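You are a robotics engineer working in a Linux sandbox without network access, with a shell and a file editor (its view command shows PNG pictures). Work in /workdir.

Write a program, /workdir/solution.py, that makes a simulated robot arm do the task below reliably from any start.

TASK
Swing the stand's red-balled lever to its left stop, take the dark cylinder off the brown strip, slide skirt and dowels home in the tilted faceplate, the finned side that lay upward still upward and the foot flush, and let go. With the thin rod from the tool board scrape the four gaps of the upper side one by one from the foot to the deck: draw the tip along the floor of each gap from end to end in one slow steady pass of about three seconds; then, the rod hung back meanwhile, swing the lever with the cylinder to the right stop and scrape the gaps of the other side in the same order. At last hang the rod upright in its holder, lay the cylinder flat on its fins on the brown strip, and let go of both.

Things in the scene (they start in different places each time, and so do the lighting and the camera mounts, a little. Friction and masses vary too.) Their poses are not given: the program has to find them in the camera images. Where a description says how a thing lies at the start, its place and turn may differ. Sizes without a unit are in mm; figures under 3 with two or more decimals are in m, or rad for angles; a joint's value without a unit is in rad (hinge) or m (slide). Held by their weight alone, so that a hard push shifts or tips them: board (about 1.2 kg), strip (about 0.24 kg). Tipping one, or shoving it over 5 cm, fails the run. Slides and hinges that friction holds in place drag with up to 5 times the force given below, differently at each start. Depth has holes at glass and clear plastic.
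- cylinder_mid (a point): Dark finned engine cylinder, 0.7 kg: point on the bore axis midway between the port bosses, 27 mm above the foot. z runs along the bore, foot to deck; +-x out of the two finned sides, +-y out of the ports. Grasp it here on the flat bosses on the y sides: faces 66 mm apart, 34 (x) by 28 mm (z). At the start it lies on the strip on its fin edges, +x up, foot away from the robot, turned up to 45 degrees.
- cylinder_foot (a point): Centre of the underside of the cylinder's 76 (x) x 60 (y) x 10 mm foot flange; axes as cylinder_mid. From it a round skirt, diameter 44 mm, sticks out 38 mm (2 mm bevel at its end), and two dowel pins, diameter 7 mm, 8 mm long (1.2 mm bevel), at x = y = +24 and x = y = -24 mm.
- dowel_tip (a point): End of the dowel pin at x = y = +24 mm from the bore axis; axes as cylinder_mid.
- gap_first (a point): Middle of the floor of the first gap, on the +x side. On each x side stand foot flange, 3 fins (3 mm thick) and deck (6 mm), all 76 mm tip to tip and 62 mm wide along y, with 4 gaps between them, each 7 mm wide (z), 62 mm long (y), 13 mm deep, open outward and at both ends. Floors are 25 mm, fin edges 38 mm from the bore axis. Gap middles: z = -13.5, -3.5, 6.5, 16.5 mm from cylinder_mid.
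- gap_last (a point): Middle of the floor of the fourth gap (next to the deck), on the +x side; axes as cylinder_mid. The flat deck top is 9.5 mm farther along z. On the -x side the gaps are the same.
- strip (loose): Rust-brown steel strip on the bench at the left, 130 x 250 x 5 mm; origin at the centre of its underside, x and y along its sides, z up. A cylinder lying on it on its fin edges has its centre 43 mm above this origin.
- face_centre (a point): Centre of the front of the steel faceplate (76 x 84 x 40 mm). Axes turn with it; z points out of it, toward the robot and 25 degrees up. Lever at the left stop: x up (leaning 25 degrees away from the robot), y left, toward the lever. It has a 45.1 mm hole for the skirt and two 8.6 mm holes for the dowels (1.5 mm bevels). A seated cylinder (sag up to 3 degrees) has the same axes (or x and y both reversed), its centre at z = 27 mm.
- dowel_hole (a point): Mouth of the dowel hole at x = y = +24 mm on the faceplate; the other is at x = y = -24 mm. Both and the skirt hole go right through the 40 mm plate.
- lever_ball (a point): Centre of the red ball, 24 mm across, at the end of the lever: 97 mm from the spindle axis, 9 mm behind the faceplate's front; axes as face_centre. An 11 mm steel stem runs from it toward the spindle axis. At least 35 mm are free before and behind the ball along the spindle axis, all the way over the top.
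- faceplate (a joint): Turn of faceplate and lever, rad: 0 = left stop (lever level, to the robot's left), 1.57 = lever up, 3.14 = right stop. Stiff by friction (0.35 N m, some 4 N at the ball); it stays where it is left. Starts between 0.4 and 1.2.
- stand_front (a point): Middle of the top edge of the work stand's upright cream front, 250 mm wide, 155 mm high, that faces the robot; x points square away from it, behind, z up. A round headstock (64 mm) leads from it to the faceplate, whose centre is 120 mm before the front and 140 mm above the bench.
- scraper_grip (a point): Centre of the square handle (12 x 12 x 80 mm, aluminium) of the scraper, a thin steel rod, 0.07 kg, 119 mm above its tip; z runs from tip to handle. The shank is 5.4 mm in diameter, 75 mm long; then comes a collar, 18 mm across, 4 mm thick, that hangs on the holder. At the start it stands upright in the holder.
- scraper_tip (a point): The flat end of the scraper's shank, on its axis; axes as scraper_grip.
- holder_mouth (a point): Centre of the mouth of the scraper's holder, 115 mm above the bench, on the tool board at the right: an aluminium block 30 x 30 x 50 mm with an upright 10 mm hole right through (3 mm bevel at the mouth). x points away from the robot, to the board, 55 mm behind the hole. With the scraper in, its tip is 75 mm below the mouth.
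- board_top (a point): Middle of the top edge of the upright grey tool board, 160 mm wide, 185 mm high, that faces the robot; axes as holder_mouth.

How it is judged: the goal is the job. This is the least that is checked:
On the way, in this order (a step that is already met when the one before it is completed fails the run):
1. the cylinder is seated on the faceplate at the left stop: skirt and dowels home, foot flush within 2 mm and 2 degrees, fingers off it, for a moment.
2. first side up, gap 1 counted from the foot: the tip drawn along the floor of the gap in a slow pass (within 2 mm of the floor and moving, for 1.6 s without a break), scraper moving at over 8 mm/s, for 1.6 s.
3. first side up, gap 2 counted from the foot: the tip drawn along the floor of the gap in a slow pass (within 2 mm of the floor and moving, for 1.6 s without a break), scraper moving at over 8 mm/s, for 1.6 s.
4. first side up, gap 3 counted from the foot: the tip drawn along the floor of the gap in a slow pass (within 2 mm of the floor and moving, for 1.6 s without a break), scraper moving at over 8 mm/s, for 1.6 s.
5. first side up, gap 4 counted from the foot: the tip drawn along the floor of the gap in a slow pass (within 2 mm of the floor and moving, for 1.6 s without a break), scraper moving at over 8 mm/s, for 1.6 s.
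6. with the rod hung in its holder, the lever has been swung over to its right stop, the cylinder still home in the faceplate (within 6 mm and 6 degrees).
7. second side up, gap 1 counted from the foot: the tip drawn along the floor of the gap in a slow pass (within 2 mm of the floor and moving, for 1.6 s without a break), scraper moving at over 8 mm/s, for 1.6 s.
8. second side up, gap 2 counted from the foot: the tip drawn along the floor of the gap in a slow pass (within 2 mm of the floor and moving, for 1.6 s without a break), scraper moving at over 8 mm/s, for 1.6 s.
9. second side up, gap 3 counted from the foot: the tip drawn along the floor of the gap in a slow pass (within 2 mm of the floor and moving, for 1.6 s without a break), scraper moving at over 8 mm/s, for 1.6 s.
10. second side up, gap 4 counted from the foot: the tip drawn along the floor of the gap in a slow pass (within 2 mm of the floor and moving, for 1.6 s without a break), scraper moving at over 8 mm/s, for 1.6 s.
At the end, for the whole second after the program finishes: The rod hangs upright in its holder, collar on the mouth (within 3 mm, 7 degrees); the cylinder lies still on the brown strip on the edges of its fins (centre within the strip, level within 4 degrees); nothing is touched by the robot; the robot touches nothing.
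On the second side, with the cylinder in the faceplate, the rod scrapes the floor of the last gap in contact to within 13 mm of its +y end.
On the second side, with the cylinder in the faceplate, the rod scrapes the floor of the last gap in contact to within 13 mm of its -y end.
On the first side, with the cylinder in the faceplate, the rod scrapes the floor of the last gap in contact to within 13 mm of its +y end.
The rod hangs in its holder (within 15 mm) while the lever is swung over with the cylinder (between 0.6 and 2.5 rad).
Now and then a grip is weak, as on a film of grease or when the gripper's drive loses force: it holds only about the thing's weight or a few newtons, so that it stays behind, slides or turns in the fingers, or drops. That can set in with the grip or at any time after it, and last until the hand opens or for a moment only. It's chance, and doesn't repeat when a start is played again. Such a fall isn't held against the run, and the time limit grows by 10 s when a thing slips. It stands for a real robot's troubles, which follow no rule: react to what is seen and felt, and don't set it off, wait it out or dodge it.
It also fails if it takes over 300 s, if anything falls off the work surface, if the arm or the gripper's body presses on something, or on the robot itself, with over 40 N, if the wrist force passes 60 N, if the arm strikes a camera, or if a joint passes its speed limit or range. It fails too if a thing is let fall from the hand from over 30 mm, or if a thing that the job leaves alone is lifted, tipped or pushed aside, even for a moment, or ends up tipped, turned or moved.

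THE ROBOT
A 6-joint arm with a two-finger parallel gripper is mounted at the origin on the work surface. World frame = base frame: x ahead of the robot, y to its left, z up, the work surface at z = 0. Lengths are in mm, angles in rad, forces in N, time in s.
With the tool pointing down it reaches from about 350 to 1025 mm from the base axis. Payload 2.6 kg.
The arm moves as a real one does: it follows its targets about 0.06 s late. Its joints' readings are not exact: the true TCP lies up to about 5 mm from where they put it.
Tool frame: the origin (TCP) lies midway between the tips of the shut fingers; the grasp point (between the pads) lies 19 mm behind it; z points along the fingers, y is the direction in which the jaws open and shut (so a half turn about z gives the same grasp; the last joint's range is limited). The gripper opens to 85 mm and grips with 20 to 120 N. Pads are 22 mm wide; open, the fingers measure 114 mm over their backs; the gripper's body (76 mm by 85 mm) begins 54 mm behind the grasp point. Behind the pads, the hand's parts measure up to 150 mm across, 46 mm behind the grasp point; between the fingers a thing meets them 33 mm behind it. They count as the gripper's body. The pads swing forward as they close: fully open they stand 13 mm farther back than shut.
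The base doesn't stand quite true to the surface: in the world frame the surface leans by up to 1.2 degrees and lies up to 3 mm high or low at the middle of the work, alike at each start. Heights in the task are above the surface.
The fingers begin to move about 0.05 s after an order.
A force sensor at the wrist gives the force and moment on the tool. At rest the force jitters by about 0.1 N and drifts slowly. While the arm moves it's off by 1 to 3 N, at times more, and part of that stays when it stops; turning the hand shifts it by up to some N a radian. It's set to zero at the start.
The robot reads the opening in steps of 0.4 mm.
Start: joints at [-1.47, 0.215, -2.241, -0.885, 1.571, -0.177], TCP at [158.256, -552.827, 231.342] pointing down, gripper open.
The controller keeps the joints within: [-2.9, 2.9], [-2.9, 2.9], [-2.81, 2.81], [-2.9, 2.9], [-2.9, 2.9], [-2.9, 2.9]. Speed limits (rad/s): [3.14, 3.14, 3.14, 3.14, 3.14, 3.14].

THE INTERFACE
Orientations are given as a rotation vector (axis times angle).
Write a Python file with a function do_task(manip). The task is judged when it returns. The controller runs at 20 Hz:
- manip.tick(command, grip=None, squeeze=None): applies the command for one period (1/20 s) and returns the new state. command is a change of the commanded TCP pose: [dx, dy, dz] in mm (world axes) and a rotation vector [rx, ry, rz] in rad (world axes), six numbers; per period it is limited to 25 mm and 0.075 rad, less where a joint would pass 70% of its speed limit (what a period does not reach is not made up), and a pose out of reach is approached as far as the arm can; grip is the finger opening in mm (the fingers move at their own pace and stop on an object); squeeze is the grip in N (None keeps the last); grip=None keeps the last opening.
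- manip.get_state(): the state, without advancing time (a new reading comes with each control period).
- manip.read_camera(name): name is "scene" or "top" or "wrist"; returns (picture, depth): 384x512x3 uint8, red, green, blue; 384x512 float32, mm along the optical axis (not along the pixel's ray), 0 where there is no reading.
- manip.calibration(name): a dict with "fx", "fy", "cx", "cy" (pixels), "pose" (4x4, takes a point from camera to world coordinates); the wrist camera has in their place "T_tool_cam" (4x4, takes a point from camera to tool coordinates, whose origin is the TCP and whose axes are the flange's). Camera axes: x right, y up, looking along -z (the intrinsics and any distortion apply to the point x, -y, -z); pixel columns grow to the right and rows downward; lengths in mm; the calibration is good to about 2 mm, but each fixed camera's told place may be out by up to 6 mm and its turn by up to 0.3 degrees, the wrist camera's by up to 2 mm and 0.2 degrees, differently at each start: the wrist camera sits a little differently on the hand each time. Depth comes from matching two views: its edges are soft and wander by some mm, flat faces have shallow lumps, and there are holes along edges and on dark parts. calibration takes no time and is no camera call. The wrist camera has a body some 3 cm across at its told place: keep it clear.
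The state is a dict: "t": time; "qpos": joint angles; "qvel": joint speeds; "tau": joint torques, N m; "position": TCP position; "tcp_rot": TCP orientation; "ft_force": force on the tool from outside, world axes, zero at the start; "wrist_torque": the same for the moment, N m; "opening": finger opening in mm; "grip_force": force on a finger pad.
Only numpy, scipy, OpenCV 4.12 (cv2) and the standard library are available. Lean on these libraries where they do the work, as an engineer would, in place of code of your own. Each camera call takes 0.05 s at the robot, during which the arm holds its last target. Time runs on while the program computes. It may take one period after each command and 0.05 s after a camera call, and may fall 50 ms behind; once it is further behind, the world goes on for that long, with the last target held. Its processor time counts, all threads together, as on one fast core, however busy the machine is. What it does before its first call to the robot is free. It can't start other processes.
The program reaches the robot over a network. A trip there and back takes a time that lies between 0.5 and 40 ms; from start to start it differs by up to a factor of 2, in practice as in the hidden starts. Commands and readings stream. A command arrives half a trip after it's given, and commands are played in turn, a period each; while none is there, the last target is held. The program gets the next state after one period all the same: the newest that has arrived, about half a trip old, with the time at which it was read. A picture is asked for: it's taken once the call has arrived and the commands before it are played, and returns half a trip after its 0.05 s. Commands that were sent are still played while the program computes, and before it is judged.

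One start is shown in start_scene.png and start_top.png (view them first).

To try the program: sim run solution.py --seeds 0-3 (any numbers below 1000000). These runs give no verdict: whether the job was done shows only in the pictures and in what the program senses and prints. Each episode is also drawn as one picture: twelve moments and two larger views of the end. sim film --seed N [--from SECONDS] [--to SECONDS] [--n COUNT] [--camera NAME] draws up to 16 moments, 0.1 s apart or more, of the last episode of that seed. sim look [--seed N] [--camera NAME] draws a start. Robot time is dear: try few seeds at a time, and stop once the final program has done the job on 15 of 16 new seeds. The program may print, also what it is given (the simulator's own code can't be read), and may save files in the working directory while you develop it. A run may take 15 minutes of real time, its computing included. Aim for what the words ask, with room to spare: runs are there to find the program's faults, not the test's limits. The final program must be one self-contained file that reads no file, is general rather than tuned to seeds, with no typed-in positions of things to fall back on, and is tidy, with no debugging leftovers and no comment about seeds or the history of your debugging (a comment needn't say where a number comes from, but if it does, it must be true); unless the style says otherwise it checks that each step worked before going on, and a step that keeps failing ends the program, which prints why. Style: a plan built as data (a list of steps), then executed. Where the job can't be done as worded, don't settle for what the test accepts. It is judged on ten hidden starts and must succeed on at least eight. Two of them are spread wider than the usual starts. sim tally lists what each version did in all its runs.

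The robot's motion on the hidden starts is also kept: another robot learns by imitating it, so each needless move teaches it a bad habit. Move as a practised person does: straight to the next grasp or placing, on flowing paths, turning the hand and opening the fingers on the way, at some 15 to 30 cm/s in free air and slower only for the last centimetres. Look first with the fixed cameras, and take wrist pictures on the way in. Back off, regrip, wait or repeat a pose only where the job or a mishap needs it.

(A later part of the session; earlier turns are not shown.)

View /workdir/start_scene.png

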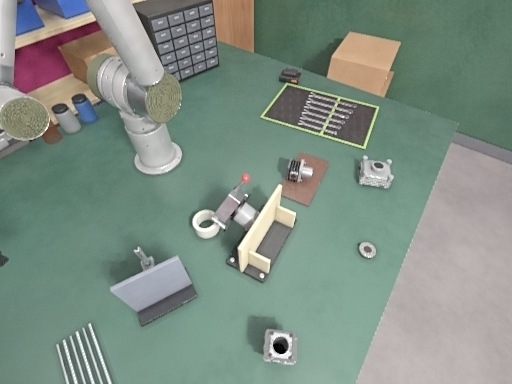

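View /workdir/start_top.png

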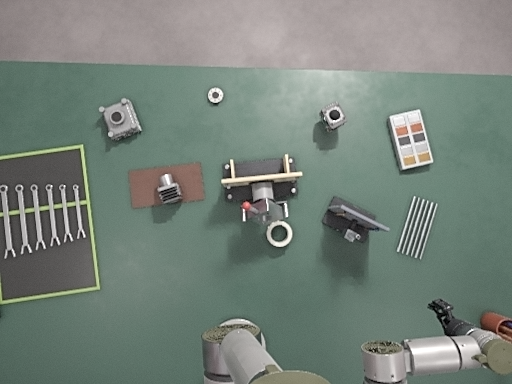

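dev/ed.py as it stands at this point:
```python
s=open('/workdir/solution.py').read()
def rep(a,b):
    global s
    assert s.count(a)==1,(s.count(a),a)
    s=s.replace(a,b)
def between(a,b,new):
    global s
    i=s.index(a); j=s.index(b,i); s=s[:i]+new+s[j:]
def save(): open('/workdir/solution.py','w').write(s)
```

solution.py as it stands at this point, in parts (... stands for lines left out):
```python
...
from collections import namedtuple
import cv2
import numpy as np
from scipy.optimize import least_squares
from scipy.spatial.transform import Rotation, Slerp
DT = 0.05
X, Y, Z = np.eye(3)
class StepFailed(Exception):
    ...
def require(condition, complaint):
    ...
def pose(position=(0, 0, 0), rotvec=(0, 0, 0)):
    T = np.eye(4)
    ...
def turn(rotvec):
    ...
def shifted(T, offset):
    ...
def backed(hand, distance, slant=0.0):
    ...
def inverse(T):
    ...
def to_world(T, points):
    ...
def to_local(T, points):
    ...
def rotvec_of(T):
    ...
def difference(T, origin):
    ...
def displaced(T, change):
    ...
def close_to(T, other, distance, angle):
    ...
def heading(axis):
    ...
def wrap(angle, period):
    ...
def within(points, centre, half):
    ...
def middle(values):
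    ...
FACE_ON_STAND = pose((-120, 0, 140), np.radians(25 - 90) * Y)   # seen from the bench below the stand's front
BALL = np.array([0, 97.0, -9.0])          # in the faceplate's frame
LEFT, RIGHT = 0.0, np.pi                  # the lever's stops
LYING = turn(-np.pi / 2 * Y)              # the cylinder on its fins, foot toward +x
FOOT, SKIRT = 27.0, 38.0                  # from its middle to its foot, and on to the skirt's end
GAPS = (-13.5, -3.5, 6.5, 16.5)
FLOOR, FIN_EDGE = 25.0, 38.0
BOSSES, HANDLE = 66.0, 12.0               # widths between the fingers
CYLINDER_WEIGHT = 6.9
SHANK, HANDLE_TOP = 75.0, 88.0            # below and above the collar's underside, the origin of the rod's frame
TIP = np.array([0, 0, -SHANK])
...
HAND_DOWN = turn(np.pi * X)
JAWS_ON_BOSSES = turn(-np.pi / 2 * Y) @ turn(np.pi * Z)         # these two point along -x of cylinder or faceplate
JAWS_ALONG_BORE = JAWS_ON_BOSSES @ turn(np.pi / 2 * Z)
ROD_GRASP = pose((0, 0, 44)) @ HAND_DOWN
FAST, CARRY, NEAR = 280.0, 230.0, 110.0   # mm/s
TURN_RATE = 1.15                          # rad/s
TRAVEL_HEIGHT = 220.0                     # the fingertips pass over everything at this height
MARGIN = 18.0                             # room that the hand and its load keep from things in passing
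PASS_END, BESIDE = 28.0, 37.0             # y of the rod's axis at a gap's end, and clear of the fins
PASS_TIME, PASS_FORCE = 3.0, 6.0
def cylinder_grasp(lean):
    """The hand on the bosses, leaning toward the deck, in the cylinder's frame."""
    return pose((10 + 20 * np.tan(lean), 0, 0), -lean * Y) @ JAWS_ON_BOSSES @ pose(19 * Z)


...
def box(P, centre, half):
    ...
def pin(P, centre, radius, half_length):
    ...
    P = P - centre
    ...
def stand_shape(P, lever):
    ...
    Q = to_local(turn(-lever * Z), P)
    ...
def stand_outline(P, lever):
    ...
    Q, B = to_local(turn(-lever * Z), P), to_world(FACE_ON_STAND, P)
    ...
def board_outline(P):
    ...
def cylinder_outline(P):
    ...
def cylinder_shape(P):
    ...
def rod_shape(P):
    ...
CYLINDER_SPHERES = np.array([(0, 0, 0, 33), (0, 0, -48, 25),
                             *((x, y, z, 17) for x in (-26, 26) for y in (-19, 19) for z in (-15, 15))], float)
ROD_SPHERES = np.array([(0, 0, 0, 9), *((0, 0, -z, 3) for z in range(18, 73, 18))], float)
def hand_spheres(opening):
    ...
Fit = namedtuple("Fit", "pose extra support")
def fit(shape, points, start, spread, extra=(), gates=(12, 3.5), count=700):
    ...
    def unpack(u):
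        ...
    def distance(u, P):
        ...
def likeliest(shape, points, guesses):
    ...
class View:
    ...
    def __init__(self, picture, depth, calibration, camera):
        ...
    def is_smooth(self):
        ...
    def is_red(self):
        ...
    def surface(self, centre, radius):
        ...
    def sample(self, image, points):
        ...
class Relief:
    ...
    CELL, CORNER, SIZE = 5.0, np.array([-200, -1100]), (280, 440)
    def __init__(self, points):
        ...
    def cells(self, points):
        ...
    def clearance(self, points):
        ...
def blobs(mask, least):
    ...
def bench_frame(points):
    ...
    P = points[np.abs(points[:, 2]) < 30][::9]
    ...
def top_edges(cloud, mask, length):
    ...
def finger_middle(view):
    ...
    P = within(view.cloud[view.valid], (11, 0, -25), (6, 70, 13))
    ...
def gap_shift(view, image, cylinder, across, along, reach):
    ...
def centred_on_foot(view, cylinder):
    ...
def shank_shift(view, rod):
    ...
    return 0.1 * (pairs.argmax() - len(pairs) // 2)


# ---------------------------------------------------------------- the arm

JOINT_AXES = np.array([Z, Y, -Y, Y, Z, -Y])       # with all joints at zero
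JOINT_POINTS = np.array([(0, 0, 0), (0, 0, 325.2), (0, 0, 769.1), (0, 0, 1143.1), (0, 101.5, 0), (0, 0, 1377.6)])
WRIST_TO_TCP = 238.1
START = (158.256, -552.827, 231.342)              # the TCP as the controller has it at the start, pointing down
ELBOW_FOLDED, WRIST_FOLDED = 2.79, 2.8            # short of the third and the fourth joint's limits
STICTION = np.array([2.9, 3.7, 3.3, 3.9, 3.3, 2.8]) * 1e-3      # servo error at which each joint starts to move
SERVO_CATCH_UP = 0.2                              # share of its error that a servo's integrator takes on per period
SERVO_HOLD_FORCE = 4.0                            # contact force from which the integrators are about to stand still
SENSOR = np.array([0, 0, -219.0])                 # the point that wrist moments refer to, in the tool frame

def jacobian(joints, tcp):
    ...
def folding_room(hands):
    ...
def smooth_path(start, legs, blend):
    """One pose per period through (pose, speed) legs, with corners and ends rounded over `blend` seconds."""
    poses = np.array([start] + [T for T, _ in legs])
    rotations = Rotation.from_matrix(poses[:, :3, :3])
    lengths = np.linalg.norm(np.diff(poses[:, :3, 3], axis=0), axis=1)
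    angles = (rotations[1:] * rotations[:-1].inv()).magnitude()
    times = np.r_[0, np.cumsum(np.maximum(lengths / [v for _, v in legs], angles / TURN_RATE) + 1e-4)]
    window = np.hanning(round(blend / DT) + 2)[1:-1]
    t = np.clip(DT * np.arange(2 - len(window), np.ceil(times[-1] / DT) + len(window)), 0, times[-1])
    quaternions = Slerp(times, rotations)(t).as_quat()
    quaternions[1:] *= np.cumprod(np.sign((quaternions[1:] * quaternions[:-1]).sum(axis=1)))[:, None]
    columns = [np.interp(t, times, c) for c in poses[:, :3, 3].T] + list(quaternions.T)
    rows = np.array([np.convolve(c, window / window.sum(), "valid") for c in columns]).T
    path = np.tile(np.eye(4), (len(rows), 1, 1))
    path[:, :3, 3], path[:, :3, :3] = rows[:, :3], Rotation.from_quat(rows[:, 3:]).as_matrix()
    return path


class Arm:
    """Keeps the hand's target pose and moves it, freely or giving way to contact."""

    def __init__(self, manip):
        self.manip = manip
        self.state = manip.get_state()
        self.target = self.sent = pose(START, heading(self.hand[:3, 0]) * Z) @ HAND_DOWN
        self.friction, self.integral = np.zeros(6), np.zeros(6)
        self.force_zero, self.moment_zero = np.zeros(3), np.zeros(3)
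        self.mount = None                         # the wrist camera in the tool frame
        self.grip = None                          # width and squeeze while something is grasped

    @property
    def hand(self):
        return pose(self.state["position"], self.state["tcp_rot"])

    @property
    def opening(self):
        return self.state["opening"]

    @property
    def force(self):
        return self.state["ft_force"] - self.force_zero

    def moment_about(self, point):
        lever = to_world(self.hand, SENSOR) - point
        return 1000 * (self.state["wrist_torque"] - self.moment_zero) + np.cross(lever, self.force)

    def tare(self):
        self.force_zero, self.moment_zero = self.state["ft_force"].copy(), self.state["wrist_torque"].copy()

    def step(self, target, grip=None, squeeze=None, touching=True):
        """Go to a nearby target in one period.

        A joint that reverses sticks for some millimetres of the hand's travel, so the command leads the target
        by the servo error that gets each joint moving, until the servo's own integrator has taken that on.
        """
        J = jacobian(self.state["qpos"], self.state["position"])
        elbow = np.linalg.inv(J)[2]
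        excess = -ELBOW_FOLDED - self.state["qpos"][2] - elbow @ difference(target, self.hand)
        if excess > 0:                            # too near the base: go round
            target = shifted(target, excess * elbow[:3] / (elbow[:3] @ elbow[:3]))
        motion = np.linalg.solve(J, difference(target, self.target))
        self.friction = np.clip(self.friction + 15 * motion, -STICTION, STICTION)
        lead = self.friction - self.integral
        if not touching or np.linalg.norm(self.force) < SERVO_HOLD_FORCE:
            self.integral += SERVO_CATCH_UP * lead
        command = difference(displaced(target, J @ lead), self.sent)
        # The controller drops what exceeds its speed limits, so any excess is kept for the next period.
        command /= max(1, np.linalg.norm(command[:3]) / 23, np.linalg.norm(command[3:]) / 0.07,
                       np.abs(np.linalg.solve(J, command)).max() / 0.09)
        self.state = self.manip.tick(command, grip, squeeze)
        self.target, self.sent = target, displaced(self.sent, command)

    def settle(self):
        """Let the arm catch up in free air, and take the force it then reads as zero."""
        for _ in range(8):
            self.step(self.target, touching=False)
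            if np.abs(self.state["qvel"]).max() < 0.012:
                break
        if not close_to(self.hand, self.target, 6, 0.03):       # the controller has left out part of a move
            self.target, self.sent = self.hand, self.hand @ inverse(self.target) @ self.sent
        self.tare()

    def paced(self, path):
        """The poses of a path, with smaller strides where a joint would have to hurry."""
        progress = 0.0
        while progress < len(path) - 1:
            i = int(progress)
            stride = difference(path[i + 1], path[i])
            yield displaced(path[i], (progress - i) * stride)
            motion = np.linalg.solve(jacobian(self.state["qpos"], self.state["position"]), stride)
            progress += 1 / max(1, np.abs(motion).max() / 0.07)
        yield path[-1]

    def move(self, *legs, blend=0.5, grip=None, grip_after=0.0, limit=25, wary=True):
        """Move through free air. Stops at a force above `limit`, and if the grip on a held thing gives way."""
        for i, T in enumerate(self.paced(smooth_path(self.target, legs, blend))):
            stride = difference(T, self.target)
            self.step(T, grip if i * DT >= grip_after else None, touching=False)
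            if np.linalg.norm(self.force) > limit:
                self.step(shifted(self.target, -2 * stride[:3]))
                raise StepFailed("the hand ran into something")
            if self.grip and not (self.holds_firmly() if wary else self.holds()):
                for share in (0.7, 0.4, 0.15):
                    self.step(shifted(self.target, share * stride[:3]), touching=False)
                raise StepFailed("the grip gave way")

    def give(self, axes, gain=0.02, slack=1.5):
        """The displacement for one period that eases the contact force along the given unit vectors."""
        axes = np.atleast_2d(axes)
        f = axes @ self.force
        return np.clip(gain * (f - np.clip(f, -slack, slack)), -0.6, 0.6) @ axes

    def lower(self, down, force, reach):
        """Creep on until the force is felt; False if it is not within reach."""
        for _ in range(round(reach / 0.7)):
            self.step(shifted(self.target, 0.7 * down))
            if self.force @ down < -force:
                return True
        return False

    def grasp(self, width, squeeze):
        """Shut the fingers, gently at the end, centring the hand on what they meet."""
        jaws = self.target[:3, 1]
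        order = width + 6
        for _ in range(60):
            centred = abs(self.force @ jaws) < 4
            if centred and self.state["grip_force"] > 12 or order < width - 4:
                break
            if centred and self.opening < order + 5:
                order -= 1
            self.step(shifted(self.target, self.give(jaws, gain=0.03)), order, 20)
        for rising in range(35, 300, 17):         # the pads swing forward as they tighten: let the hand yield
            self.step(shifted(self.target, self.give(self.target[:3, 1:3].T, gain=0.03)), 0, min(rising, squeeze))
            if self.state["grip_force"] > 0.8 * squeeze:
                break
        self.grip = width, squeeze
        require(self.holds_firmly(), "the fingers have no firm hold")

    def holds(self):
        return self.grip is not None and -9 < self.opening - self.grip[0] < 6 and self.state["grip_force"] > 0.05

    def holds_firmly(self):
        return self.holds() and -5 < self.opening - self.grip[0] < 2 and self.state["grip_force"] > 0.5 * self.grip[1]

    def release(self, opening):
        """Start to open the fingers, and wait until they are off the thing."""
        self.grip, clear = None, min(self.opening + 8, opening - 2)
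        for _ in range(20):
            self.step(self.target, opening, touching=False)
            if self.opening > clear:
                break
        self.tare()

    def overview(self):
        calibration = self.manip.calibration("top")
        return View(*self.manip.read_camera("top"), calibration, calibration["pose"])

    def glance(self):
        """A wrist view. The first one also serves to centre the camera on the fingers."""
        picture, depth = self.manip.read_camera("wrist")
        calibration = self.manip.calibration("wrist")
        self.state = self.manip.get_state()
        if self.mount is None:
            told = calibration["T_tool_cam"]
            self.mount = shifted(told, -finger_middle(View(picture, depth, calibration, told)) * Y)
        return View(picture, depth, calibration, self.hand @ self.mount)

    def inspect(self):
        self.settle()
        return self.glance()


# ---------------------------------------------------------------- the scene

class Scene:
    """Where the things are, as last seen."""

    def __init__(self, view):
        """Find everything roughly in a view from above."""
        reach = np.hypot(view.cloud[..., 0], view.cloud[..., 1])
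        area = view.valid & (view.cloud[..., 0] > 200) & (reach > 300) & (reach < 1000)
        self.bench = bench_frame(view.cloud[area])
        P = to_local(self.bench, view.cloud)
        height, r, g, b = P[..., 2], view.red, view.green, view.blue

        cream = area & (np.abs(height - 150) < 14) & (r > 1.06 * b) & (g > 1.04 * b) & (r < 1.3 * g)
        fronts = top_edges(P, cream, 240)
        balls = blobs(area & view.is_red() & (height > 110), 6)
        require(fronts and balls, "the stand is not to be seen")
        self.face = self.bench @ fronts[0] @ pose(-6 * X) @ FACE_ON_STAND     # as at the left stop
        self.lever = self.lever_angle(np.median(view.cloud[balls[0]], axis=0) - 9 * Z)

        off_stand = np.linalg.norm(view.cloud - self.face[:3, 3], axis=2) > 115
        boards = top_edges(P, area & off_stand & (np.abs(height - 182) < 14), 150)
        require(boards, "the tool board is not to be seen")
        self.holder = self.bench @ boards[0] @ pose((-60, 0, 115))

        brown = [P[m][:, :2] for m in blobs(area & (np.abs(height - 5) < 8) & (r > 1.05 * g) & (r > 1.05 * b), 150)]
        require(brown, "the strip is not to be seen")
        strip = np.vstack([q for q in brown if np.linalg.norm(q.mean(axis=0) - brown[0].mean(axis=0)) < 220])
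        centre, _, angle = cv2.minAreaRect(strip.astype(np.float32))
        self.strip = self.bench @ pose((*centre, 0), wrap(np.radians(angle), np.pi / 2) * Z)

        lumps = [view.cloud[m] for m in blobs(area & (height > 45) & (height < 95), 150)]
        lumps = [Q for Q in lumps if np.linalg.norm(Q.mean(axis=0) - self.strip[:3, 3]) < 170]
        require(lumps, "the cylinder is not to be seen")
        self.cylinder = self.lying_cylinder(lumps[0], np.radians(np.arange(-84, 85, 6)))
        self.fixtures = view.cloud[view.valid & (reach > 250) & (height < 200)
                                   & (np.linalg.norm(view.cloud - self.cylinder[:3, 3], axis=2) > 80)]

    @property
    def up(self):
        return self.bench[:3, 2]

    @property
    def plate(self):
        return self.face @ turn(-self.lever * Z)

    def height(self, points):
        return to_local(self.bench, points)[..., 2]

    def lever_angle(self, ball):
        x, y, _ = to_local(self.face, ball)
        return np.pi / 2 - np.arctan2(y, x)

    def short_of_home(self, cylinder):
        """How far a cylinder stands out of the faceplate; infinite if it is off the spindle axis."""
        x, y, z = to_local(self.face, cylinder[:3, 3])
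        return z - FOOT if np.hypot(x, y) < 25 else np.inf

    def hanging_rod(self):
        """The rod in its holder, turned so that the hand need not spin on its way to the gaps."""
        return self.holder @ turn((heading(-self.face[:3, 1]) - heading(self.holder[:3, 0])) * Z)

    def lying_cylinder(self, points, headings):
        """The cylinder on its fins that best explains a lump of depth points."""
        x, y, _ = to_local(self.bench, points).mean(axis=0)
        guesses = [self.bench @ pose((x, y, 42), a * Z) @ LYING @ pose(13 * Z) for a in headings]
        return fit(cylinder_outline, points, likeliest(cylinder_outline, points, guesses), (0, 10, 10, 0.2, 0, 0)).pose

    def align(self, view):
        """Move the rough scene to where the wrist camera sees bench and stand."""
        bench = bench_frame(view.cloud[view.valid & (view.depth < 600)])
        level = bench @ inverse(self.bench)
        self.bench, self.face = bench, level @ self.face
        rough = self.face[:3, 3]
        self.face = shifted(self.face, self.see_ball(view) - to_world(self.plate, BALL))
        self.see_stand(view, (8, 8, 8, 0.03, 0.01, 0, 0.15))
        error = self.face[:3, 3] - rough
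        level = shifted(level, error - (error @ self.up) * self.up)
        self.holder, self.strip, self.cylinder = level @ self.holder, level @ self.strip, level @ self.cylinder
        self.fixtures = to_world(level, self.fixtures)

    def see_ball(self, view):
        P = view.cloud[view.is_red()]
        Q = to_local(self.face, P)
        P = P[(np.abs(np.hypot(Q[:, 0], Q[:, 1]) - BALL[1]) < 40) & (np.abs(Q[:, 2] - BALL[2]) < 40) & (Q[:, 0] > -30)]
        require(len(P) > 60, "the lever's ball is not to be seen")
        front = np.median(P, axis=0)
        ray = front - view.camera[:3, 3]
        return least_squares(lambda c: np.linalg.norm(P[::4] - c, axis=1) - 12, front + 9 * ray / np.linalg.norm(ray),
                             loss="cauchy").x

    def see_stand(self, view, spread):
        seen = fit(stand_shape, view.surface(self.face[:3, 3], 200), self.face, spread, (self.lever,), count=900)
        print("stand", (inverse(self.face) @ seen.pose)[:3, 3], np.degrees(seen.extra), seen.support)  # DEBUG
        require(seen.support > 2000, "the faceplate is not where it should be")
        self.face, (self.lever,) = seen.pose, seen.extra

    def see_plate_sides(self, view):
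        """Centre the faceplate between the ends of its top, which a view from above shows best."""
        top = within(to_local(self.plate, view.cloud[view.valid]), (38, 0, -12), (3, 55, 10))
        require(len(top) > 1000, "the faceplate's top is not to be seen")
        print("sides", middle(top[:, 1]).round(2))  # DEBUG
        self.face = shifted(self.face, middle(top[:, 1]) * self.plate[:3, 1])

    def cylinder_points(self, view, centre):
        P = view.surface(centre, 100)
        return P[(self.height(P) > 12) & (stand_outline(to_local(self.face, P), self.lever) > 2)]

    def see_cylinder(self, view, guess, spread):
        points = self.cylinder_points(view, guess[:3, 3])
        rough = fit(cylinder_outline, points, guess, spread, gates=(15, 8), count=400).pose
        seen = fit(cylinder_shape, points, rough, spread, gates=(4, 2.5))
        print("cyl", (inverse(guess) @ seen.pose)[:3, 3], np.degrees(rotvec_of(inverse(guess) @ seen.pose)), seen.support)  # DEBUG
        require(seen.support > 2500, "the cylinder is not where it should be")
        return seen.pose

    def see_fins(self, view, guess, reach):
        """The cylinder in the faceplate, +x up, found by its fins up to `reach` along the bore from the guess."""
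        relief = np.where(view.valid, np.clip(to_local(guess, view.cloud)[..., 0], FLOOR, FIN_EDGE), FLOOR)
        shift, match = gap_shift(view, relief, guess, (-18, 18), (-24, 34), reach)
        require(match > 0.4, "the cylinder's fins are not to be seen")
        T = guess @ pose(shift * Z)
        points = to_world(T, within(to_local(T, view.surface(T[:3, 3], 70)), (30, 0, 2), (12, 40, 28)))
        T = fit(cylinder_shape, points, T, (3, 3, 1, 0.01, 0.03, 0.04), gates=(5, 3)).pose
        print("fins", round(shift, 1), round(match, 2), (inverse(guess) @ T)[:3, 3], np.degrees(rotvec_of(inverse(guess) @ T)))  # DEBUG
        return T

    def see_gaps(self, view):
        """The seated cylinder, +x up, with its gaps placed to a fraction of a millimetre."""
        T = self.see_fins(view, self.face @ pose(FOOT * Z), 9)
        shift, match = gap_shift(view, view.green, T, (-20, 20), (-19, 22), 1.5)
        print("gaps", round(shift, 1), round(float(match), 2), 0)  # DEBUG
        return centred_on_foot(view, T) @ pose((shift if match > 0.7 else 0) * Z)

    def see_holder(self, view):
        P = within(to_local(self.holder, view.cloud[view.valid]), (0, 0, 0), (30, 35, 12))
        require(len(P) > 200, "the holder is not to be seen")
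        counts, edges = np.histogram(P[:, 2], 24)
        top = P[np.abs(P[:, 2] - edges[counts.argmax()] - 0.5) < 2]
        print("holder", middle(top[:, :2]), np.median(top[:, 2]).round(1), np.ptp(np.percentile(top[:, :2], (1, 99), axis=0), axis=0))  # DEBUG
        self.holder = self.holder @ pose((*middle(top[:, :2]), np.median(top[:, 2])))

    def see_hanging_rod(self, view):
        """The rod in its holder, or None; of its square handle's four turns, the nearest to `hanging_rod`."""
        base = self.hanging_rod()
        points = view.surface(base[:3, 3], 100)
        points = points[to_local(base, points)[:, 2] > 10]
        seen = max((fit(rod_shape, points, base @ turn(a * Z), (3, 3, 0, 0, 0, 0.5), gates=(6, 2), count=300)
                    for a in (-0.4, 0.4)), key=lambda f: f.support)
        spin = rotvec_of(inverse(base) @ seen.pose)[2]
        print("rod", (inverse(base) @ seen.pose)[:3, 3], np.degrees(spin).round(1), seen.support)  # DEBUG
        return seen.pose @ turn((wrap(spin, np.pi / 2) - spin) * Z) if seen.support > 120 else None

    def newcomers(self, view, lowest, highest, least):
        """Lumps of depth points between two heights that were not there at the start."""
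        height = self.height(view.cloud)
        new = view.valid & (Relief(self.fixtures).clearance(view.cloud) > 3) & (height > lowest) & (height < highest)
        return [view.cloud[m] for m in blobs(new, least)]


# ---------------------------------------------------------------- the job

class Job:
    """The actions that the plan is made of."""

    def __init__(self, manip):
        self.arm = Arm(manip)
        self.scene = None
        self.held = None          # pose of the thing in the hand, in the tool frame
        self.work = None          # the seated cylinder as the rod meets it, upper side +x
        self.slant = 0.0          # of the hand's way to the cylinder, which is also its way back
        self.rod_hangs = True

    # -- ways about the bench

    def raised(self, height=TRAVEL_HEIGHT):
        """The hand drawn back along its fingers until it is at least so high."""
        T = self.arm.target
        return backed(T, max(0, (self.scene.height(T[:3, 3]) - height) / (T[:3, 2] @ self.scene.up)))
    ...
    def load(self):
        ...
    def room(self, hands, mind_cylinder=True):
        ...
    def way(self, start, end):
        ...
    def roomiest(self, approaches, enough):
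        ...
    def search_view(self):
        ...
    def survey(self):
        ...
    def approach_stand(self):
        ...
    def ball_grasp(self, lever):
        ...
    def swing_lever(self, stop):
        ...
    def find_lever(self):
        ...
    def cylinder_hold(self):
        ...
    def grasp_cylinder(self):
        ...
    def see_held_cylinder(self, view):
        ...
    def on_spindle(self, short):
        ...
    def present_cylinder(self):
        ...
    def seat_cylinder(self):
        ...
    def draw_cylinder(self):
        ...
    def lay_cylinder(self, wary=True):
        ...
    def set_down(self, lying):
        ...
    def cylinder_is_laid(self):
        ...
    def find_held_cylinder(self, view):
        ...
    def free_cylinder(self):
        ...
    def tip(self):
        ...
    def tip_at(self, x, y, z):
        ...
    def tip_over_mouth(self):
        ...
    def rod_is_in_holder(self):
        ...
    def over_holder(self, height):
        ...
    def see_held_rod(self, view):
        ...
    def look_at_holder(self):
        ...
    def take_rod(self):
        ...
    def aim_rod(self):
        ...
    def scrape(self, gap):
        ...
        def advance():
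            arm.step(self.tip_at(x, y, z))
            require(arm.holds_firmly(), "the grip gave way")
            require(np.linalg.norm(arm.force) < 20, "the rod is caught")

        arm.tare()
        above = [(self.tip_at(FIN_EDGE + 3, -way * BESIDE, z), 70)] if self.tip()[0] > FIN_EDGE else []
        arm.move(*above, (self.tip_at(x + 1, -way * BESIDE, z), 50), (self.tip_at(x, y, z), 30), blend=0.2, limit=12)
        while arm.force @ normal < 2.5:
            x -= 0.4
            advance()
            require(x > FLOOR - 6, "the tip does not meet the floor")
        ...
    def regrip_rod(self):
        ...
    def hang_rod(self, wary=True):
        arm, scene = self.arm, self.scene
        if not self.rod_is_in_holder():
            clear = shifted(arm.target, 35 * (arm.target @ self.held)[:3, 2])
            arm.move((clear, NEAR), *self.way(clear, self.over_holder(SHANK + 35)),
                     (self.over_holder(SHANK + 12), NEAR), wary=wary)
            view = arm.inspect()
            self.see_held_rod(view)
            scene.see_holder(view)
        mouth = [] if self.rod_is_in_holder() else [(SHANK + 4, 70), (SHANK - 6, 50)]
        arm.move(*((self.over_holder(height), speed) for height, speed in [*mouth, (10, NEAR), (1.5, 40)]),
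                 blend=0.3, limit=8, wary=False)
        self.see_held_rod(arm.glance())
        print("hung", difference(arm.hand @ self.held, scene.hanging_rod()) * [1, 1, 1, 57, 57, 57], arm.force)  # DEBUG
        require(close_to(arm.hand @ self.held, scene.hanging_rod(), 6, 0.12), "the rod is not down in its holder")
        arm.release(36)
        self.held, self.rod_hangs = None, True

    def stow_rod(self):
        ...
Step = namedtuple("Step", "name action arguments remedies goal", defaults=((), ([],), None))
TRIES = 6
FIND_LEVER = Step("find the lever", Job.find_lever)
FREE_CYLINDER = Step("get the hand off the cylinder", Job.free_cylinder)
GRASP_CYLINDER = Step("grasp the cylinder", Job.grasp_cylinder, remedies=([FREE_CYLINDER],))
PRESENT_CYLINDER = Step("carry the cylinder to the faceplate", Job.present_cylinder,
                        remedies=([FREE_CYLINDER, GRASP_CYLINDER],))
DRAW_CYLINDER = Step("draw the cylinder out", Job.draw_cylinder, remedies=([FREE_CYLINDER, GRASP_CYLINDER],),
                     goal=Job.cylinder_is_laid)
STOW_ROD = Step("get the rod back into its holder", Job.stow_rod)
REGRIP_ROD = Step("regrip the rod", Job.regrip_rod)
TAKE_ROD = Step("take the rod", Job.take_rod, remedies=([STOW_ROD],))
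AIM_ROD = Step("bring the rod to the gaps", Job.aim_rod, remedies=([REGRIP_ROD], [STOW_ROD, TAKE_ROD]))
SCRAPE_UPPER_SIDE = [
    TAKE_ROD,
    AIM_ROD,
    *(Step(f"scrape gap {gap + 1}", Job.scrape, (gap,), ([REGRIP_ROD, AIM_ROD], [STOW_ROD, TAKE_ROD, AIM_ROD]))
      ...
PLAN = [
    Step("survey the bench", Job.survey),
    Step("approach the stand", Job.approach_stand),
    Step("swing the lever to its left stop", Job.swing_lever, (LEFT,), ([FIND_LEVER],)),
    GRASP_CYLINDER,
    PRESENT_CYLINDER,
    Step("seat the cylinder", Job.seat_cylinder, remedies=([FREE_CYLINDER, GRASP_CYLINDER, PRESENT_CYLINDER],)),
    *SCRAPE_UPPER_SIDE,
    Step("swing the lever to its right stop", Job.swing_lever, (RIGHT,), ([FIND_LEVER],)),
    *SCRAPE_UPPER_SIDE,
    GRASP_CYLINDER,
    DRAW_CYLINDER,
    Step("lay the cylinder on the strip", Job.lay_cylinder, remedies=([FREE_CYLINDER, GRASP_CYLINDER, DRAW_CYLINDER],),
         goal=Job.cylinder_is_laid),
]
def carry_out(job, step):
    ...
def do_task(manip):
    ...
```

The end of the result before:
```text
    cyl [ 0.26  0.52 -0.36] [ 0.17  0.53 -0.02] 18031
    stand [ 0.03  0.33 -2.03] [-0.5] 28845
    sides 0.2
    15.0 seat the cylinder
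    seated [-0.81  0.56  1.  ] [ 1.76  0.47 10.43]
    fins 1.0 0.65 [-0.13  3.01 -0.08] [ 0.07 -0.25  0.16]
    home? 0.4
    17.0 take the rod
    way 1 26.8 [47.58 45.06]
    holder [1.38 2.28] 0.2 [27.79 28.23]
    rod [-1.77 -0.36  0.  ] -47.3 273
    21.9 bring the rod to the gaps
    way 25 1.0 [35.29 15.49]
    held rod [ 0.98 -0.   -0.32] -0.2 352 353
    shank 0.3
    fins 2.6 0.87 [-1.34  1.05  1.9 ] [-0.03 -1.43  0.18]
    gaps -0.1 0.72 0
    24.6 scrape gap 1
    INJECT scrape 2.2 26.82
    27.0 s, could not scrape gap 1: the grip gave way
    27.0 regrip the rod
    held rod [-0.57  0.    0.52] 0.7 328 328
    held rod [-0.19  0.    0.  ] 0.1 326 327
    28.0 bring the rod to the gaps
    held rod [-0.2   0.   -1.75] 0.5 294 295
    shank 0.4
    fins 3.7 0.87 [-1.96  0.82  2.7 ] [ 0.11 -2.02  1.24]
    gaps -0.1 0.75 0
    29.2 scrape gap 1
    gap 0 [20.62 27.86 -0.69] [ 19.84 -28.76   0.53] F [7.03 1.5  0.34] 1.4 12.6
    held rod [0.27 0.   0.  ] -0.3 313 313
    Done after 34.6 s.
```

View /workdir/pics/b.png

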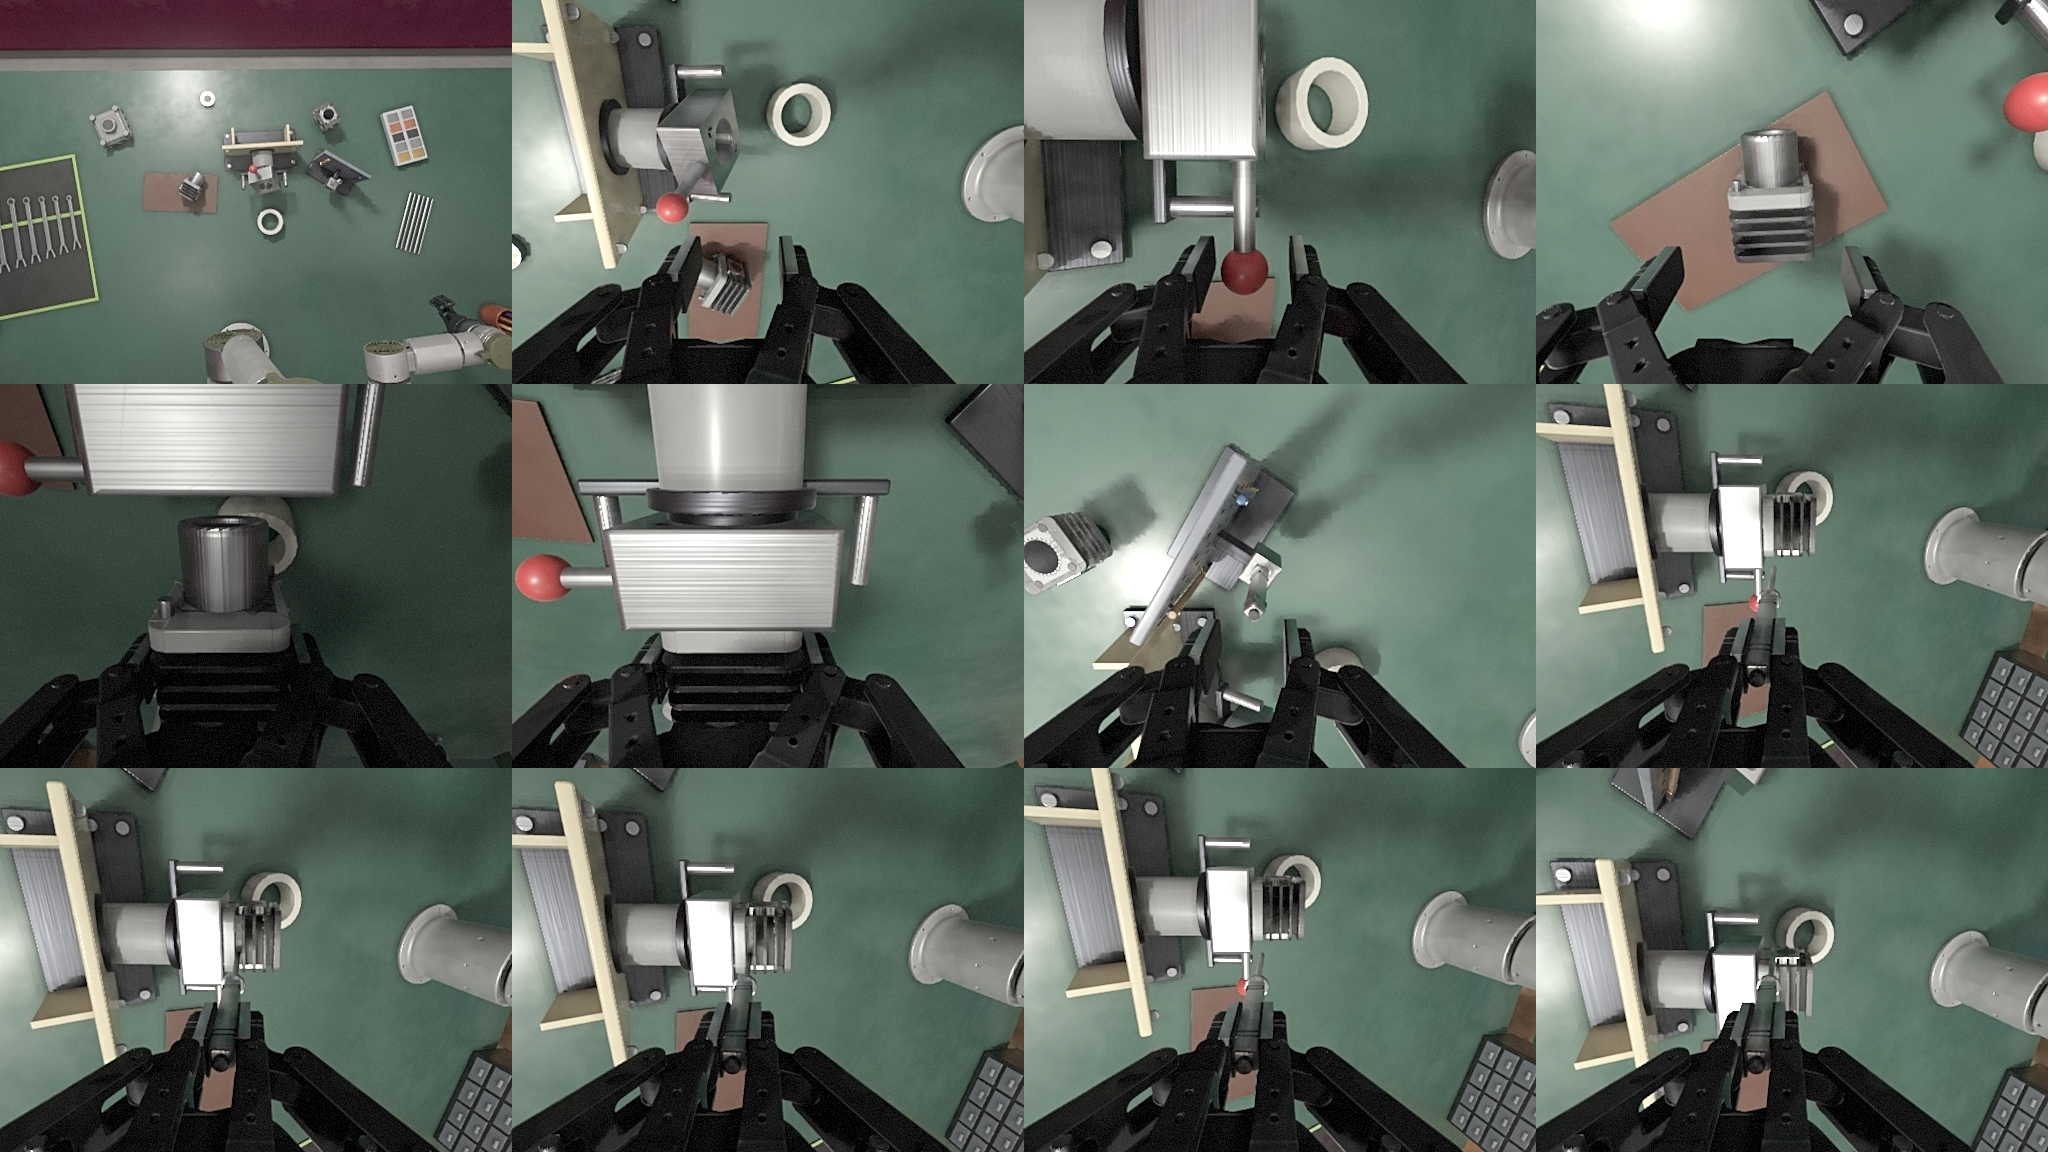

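```bash
cd /workdir/dev && python3 - <<'E'
from ed import *
rep("require(x > FLOOR - 6,","require(x > FLOOR - 10,")
rep('''(10, NEAR), (1.5, 40)]),
                 blend=0.3, limit=8, wary=False)
''','''(12, NEAR), (3, 45)]),
                 blend=0.3, limit=8, wary=False)
        arm.lower(-scene.up, 2.5, 7)
''')
rep('''        """Creep on until the force is felt; False if it is not within reach."""
        for _ in range(round(reach / 0.7)):
            self.step(shifted(self.target, 0.7 * down))
            if self.force @ down < -force:
                return True
        return False
''','''        """Creep on until the force is felt, but no farther than `reach`."""
        for _ in range(round(reach / 0.7)):
            self.step(shifted(self.target, 0.7 * down))
            if self.force @ down < -force:
                break
''')
rep('''        ways''' if 0 else '''    # -- ways about the bench''','''    # -- finding room''')
rep('''    return pose((10 + 20 * np.tan(lean)''','''    return pose((10 + 20 * np.tan(lean)''')
rep('''WRIST_TO_TCP = 238.1
''','''WRIST_TO_TCP = 238.1                              # from where the last two axes meet
''')
save()
E
cp ../solution.py debug_solution.py; sed '/# DEBUG/d' debug_solution.py > ../solution.py; cd ..; awk 'length>120{print FILENAME": "FNR}' solution.py; python3 - <<'E'
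import ast,re
s=open('/workdir/solution.py').read(); t=ast.parse(s)
for n in ast.walk(t):
    if isinstance(n,ast.FunctionDef):
        if len(re.findall(r'\b%s\b'%n.name,s))<2 and n.name not in('do_task',): print('unused fn',n.name)
        st={x.id for x in ast.walk(n) if isinstance(x,ast.Name) and isinstance(x.ctx,ast.Store)}|{a.arg for a in n.args.args}; ld={x.id for x in ast.walk(n) if isinstance(x,ast.Name) and isinstance(x.ctx,ast.Load)}
        if st-ld-{'_','self'}: print(n.name,st-ld)
for n in t.body:
    if isinstance(n,ast.Assign):
        for x in ast.walk(n.targets[0]):
            if isinstance(x,ast.Name) and len(re.findall(r'\b%s\b'%x.id,s))<2: print('unused',x.id)
E
sed -n '/^class Job/,/def see_held_cylinder/p' solution.py
```

```text
class Job:
    """The actions that the plan is made of."""

    def __init__(self, manip):
        self.arm = Arm(manip)
        self.scene = None
        self.held = None          # pose of the thing in the hand, in the tool frame
        self.work = None          # the seated cylinder as the rod meets it, upper side +x
        self.slant = 0.0          # of the hand's way to the cylinder, which is also its way back
        self.rod_hangs = True

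    # -- finding room

    def raised(self, height=TRAVEL_HEIGHT):
        """The hand drawn back along its fingers until it is at least so high."""
        T = self.arm.target
        return backed(T, max(0, (self.scene.height(T[:3, 3]) - height) / (T[:3, 2] @ self.scene.up)))

    @property
    def load(self):
        """The spheres of the thing in the hand, if any."""
        if self.held is not None:
            return CYLINDER_SPHERES if self.arm.grip[0] == BOSSES else ROD_SPHERES

    def room(self, hands, mind_cylinder=True):
        """For each pose of the hand, the distance from it and its load to the nearest of the standing things."""
        scene, hands = self.scene, np.asarray(hands)
        things = [(lambda P: stand_outline(P, scene.lever), scene.face), (board_outline, scene.holder)]
        if self.rod_hangs:
            things.append((rod_shape, scene.holder))
        if mind_cylinder and self.load is not CYLINDER_SPHERES:
            things.append((cylinder_outline, scene.cylinder))
        spheres = hand_spheres(HANDLE if self.load is ROD_SPHERES else 85)
        if self.load is not None:
            spheres = np.vstack([spheres, np.c_[to_world(self.held, self.load[:, :3]), self.load[:, 3]]])
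        points = (spheres[:, :3] @ hands[:, :3, :3].transpose(0, 2, 1) + hands[:, None, :3, 3]).reshape(-1, 3)
        distance = np.minimum.reduce([shape(to_local(T, points)) for shape, T in things])
        return np.minimum((distance.reshape(len(hands), -1) - spheres[:, 3]).min(axis=1), folding_room(hands) + 10)

    def way(self, start, end):
        """The legs of the shortest way, straight or with one bend, that leaves room to the standing things."""
        speed = FAST if self.load is None else CARRY
        a, b, ends = start[:3, 3], end[:3, 3], self.room([start, end])
        behind, left, up = (self.scene.face @ inverse(FACE_ON_STAND))[:3, :3].T
        sides = [up, -behind, left, 0.7 * (up - behind), 0.7 * (left - behind)]
        bends = [a + share * (b - a) + out * side for share in (0.1, 0.3, 0.5, 0.7, 0.9) for side in sides
                 for out in (25, 50, 80, 120, 170)]
        bends.sort(key=lambda p: np.linalg.norm(p - a) + np.linalg.norm(p - b))
        rotvec, tried = rotvec_of(end @ inverse(start)), []
        for p in [(a + b) / 2, *bends]:
            before, after = np.linalg.norm([p - a, p - b], axis=1) + 1e-6
            bend = displaced(start, np.r_[p - a, rotvec * before / (before + after)])
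            legs = [(bend, speed), (end, speed)]
            hands = smooth_path(start, legs, 0.5)[::2]
            from_ends = np.linalg.norm(hands[:, None, :3, 3] - [a, b], axis=2)
            needed = np.minimum(MARGIN, (ends - 3 + 0.1 * from_ends).min(axis=1))
            tried.append(((self.room(hands) - needed).min(), legs))
            if tried[-1][0] >= 0:
                break
        spare, legs = max(tried, key=lambda t: t[0])
        require(spare > -MARGIN / 2, "there is no free way")
        return legs

    def roomiest(self, approaches, enough):
        """Which (pose, slant) is the first to leave the hand enough room to come and go, or else the best."""
        rooms = []
        for hand, slant in approaches:
            rooms.append(self.room([backed(hand, d, slant) for d in range(0, 90, 16)], mind_cylinder=False).min())
            if rooms[-1] >= enough:
                break
        require(max(rooms) > -10, "there is no room for the hand")
        return np.argmax(rooms)

    def search_view(self):
        """A wrist view from high above the place where the hand is."""
        x, y, _ = self.arm.target[:3, 3]
        outward = np.array([x, y]) / np.hypot(x, y)
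        above = pose((*outward * max(np.hypot(x, y) - 30, 380), 310), heading(outward) * Z) @ HAND_DOWN
        self.arm.move((self.raised(), CARRY), (above, FAST), grip=85, grip_after=0.5)
        return self.arm.inspect()

    # -- looking

    def survey(self):
        self.scene = Scene(self.arm.overview())

    def approach_stand(self):
        arm, scene = self.arm, self.scene
        spot = scene.face @ pose(to_world(turn(-scene.lever * Z), BALL) + (35, -5, 70)) @ JAWS_ALONG_BORE @ turn(X / 4)
        spot[2, 3] = max(spot[2, 3], scene.holder[2, 3] + HANDLE_TOP + 40)
        arm.move((spot, FAST), blend=0.7, grip=44)
        scene.align(arm.inspect())

    # -- the lever

    def ball_grasp(self, lever):
        """The hand on the ball, jaws along the spindle, leaning left to keep its body off the tool board."""
        return self.scene.face @ pose(to_world(turn(-lever * Z), BALL), Z / 4) @ JAWS_ALONG_BORE @ pose(16 * Z)

    def swing_lever(self, stop):
        arm, scene = self.arm, self.scene
        way = -1 if stop == LEFT else 1
        # The ball creeps across the pads as it turns between them, so it starts off their middle.
        grasp = self.ball_grasp(scene.lever) @ pose(-2.5 * way * X)
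        if stop == LEFT:
            legs = [(backed(grasp, 50), CARRY)]
        else:
            clear = self.raised()
            legs = [(clear, CARRY), *self.way(clear, backed(grasp, 70))]
        arm.move(*legs, (grasp, NEAR), grip=44)
        arm.settle()
        arm.grasp(24, 45)

        offset = arm.target[:3, 3] - self.ball_grasp(scene.lever)[:3, 3]
        speed, drag = 0.0, []
        while True:
            to_go = way * (stop - scene.lever) * BALL[1]
            speed = min(speed + 15, 150, np.sqrt(15 ** 2 + 500 * max(to_go, 0)))
            scene.lever += way * speed * DT / BALL[1]
            axes = scene.plate[:3, :3].T
            offset += arm.give(axes[1:], gain=0.04)
            arm.step(shifted(self.ball_grasp(scene.lever), offset))
            resisting = -way * arm.force @ axes[0]
            if to_go > 0:
                drag.append(resisting)
            elif to_go < -16 or resisting > np.median(drag[-8:] or [15]) + 5:
                break
            require(arm.holds(), "the ball slipped out of the fingers")
            require(np.linalg.norm(arm.force) < 42, "the lever is too stiff")
        arm.release(44)
        scene.lever = scene.lever_angle(scene.see_ball(arm.glance()))
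        require(abs(scene.lever - stop) < 0.05, "the lever is short of its stop")
        scene.lever = stop

    def find_lever(self):
        arm, scene = self.arm, self.scene
        arm.release(44)
        y = np.clip(to_local(scene.face, arm.target[:3, 3])[1] + 20, -30, 90)
        arm.move((backed(arm.target, 50), CARRY), (scene.face @ pose((140, y, 35)) @ JAWS_ALONG_BORE, CARRY), limit=45)
        scene.lever = scene.lever_angle(scene.see_ball(arm.inspect()))

    # -- the cylinder

    def cylinder_hold(self):
        """The hand on the cylinder and its slant on the way there: square, unless the stand is in the way."""
        scene = self.scene
        if scene.short_of_home(scene.cylinder) < SKIRT:
            return cylinder_grasp(0), 0
        holds = [(cylinder_grasp(lean), slant) for lean in np.radians(np.arange(0, 31, 5)) for slant in (0, 0.4, 0.8)]
        return holds[self.roomiest(((scene.cylinder @ hold, slant) for hold, slant in holds), 12)]

    def grasp_cylinder(self):
        """Take the cylinder by its bosses, be it lying or in the faceplate."""
        arm, scene = self.arm, self.scene
        hold, slant = self.cylinder_hold()
        hover = backed(scene.cylinder @ hold, 80, slant)
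        if close_to(arm.target, hover, 110, 0.3):
            legs = [(hover, CARRY)]
        else:
            clear = self.raised(180 if to_local(scene.face, arm.target[:3, 3])[1] > 60 else TRAVEL_HEIGHT)
            legs = [(clear, CARRY), *self.way(clear, hover)]
        arm.move(*legs, grip=85, grip_after=0.4)
        view = arm.inspect()
        if scene.short_of_home(scene.cylinder) < SKIRT:
            scene.cylinder = centred_on_foot(view, scene.see_fins(view, scene.cylinder, 12))
        else:
            scene.cylinder = scene.see_cylinder(view, scene.cylinder, (4, 10, 10, 0.15, 0, 0))
        hold, self.slant = self.cylinder_hold()
        grasp = scene.cylinder @ hold
        arm.move((backed(grasp, 52, self.slant), NEAR), (grasp, NEAR), blend=0.4)
        arm.settle()
        self.held = inverse(hold)
        arm.grasp(BOSSES, 110)
        arm.force_zero -= CYLINDER_WEIGHT * Z

    def see_held_cylinder(self, view):
```

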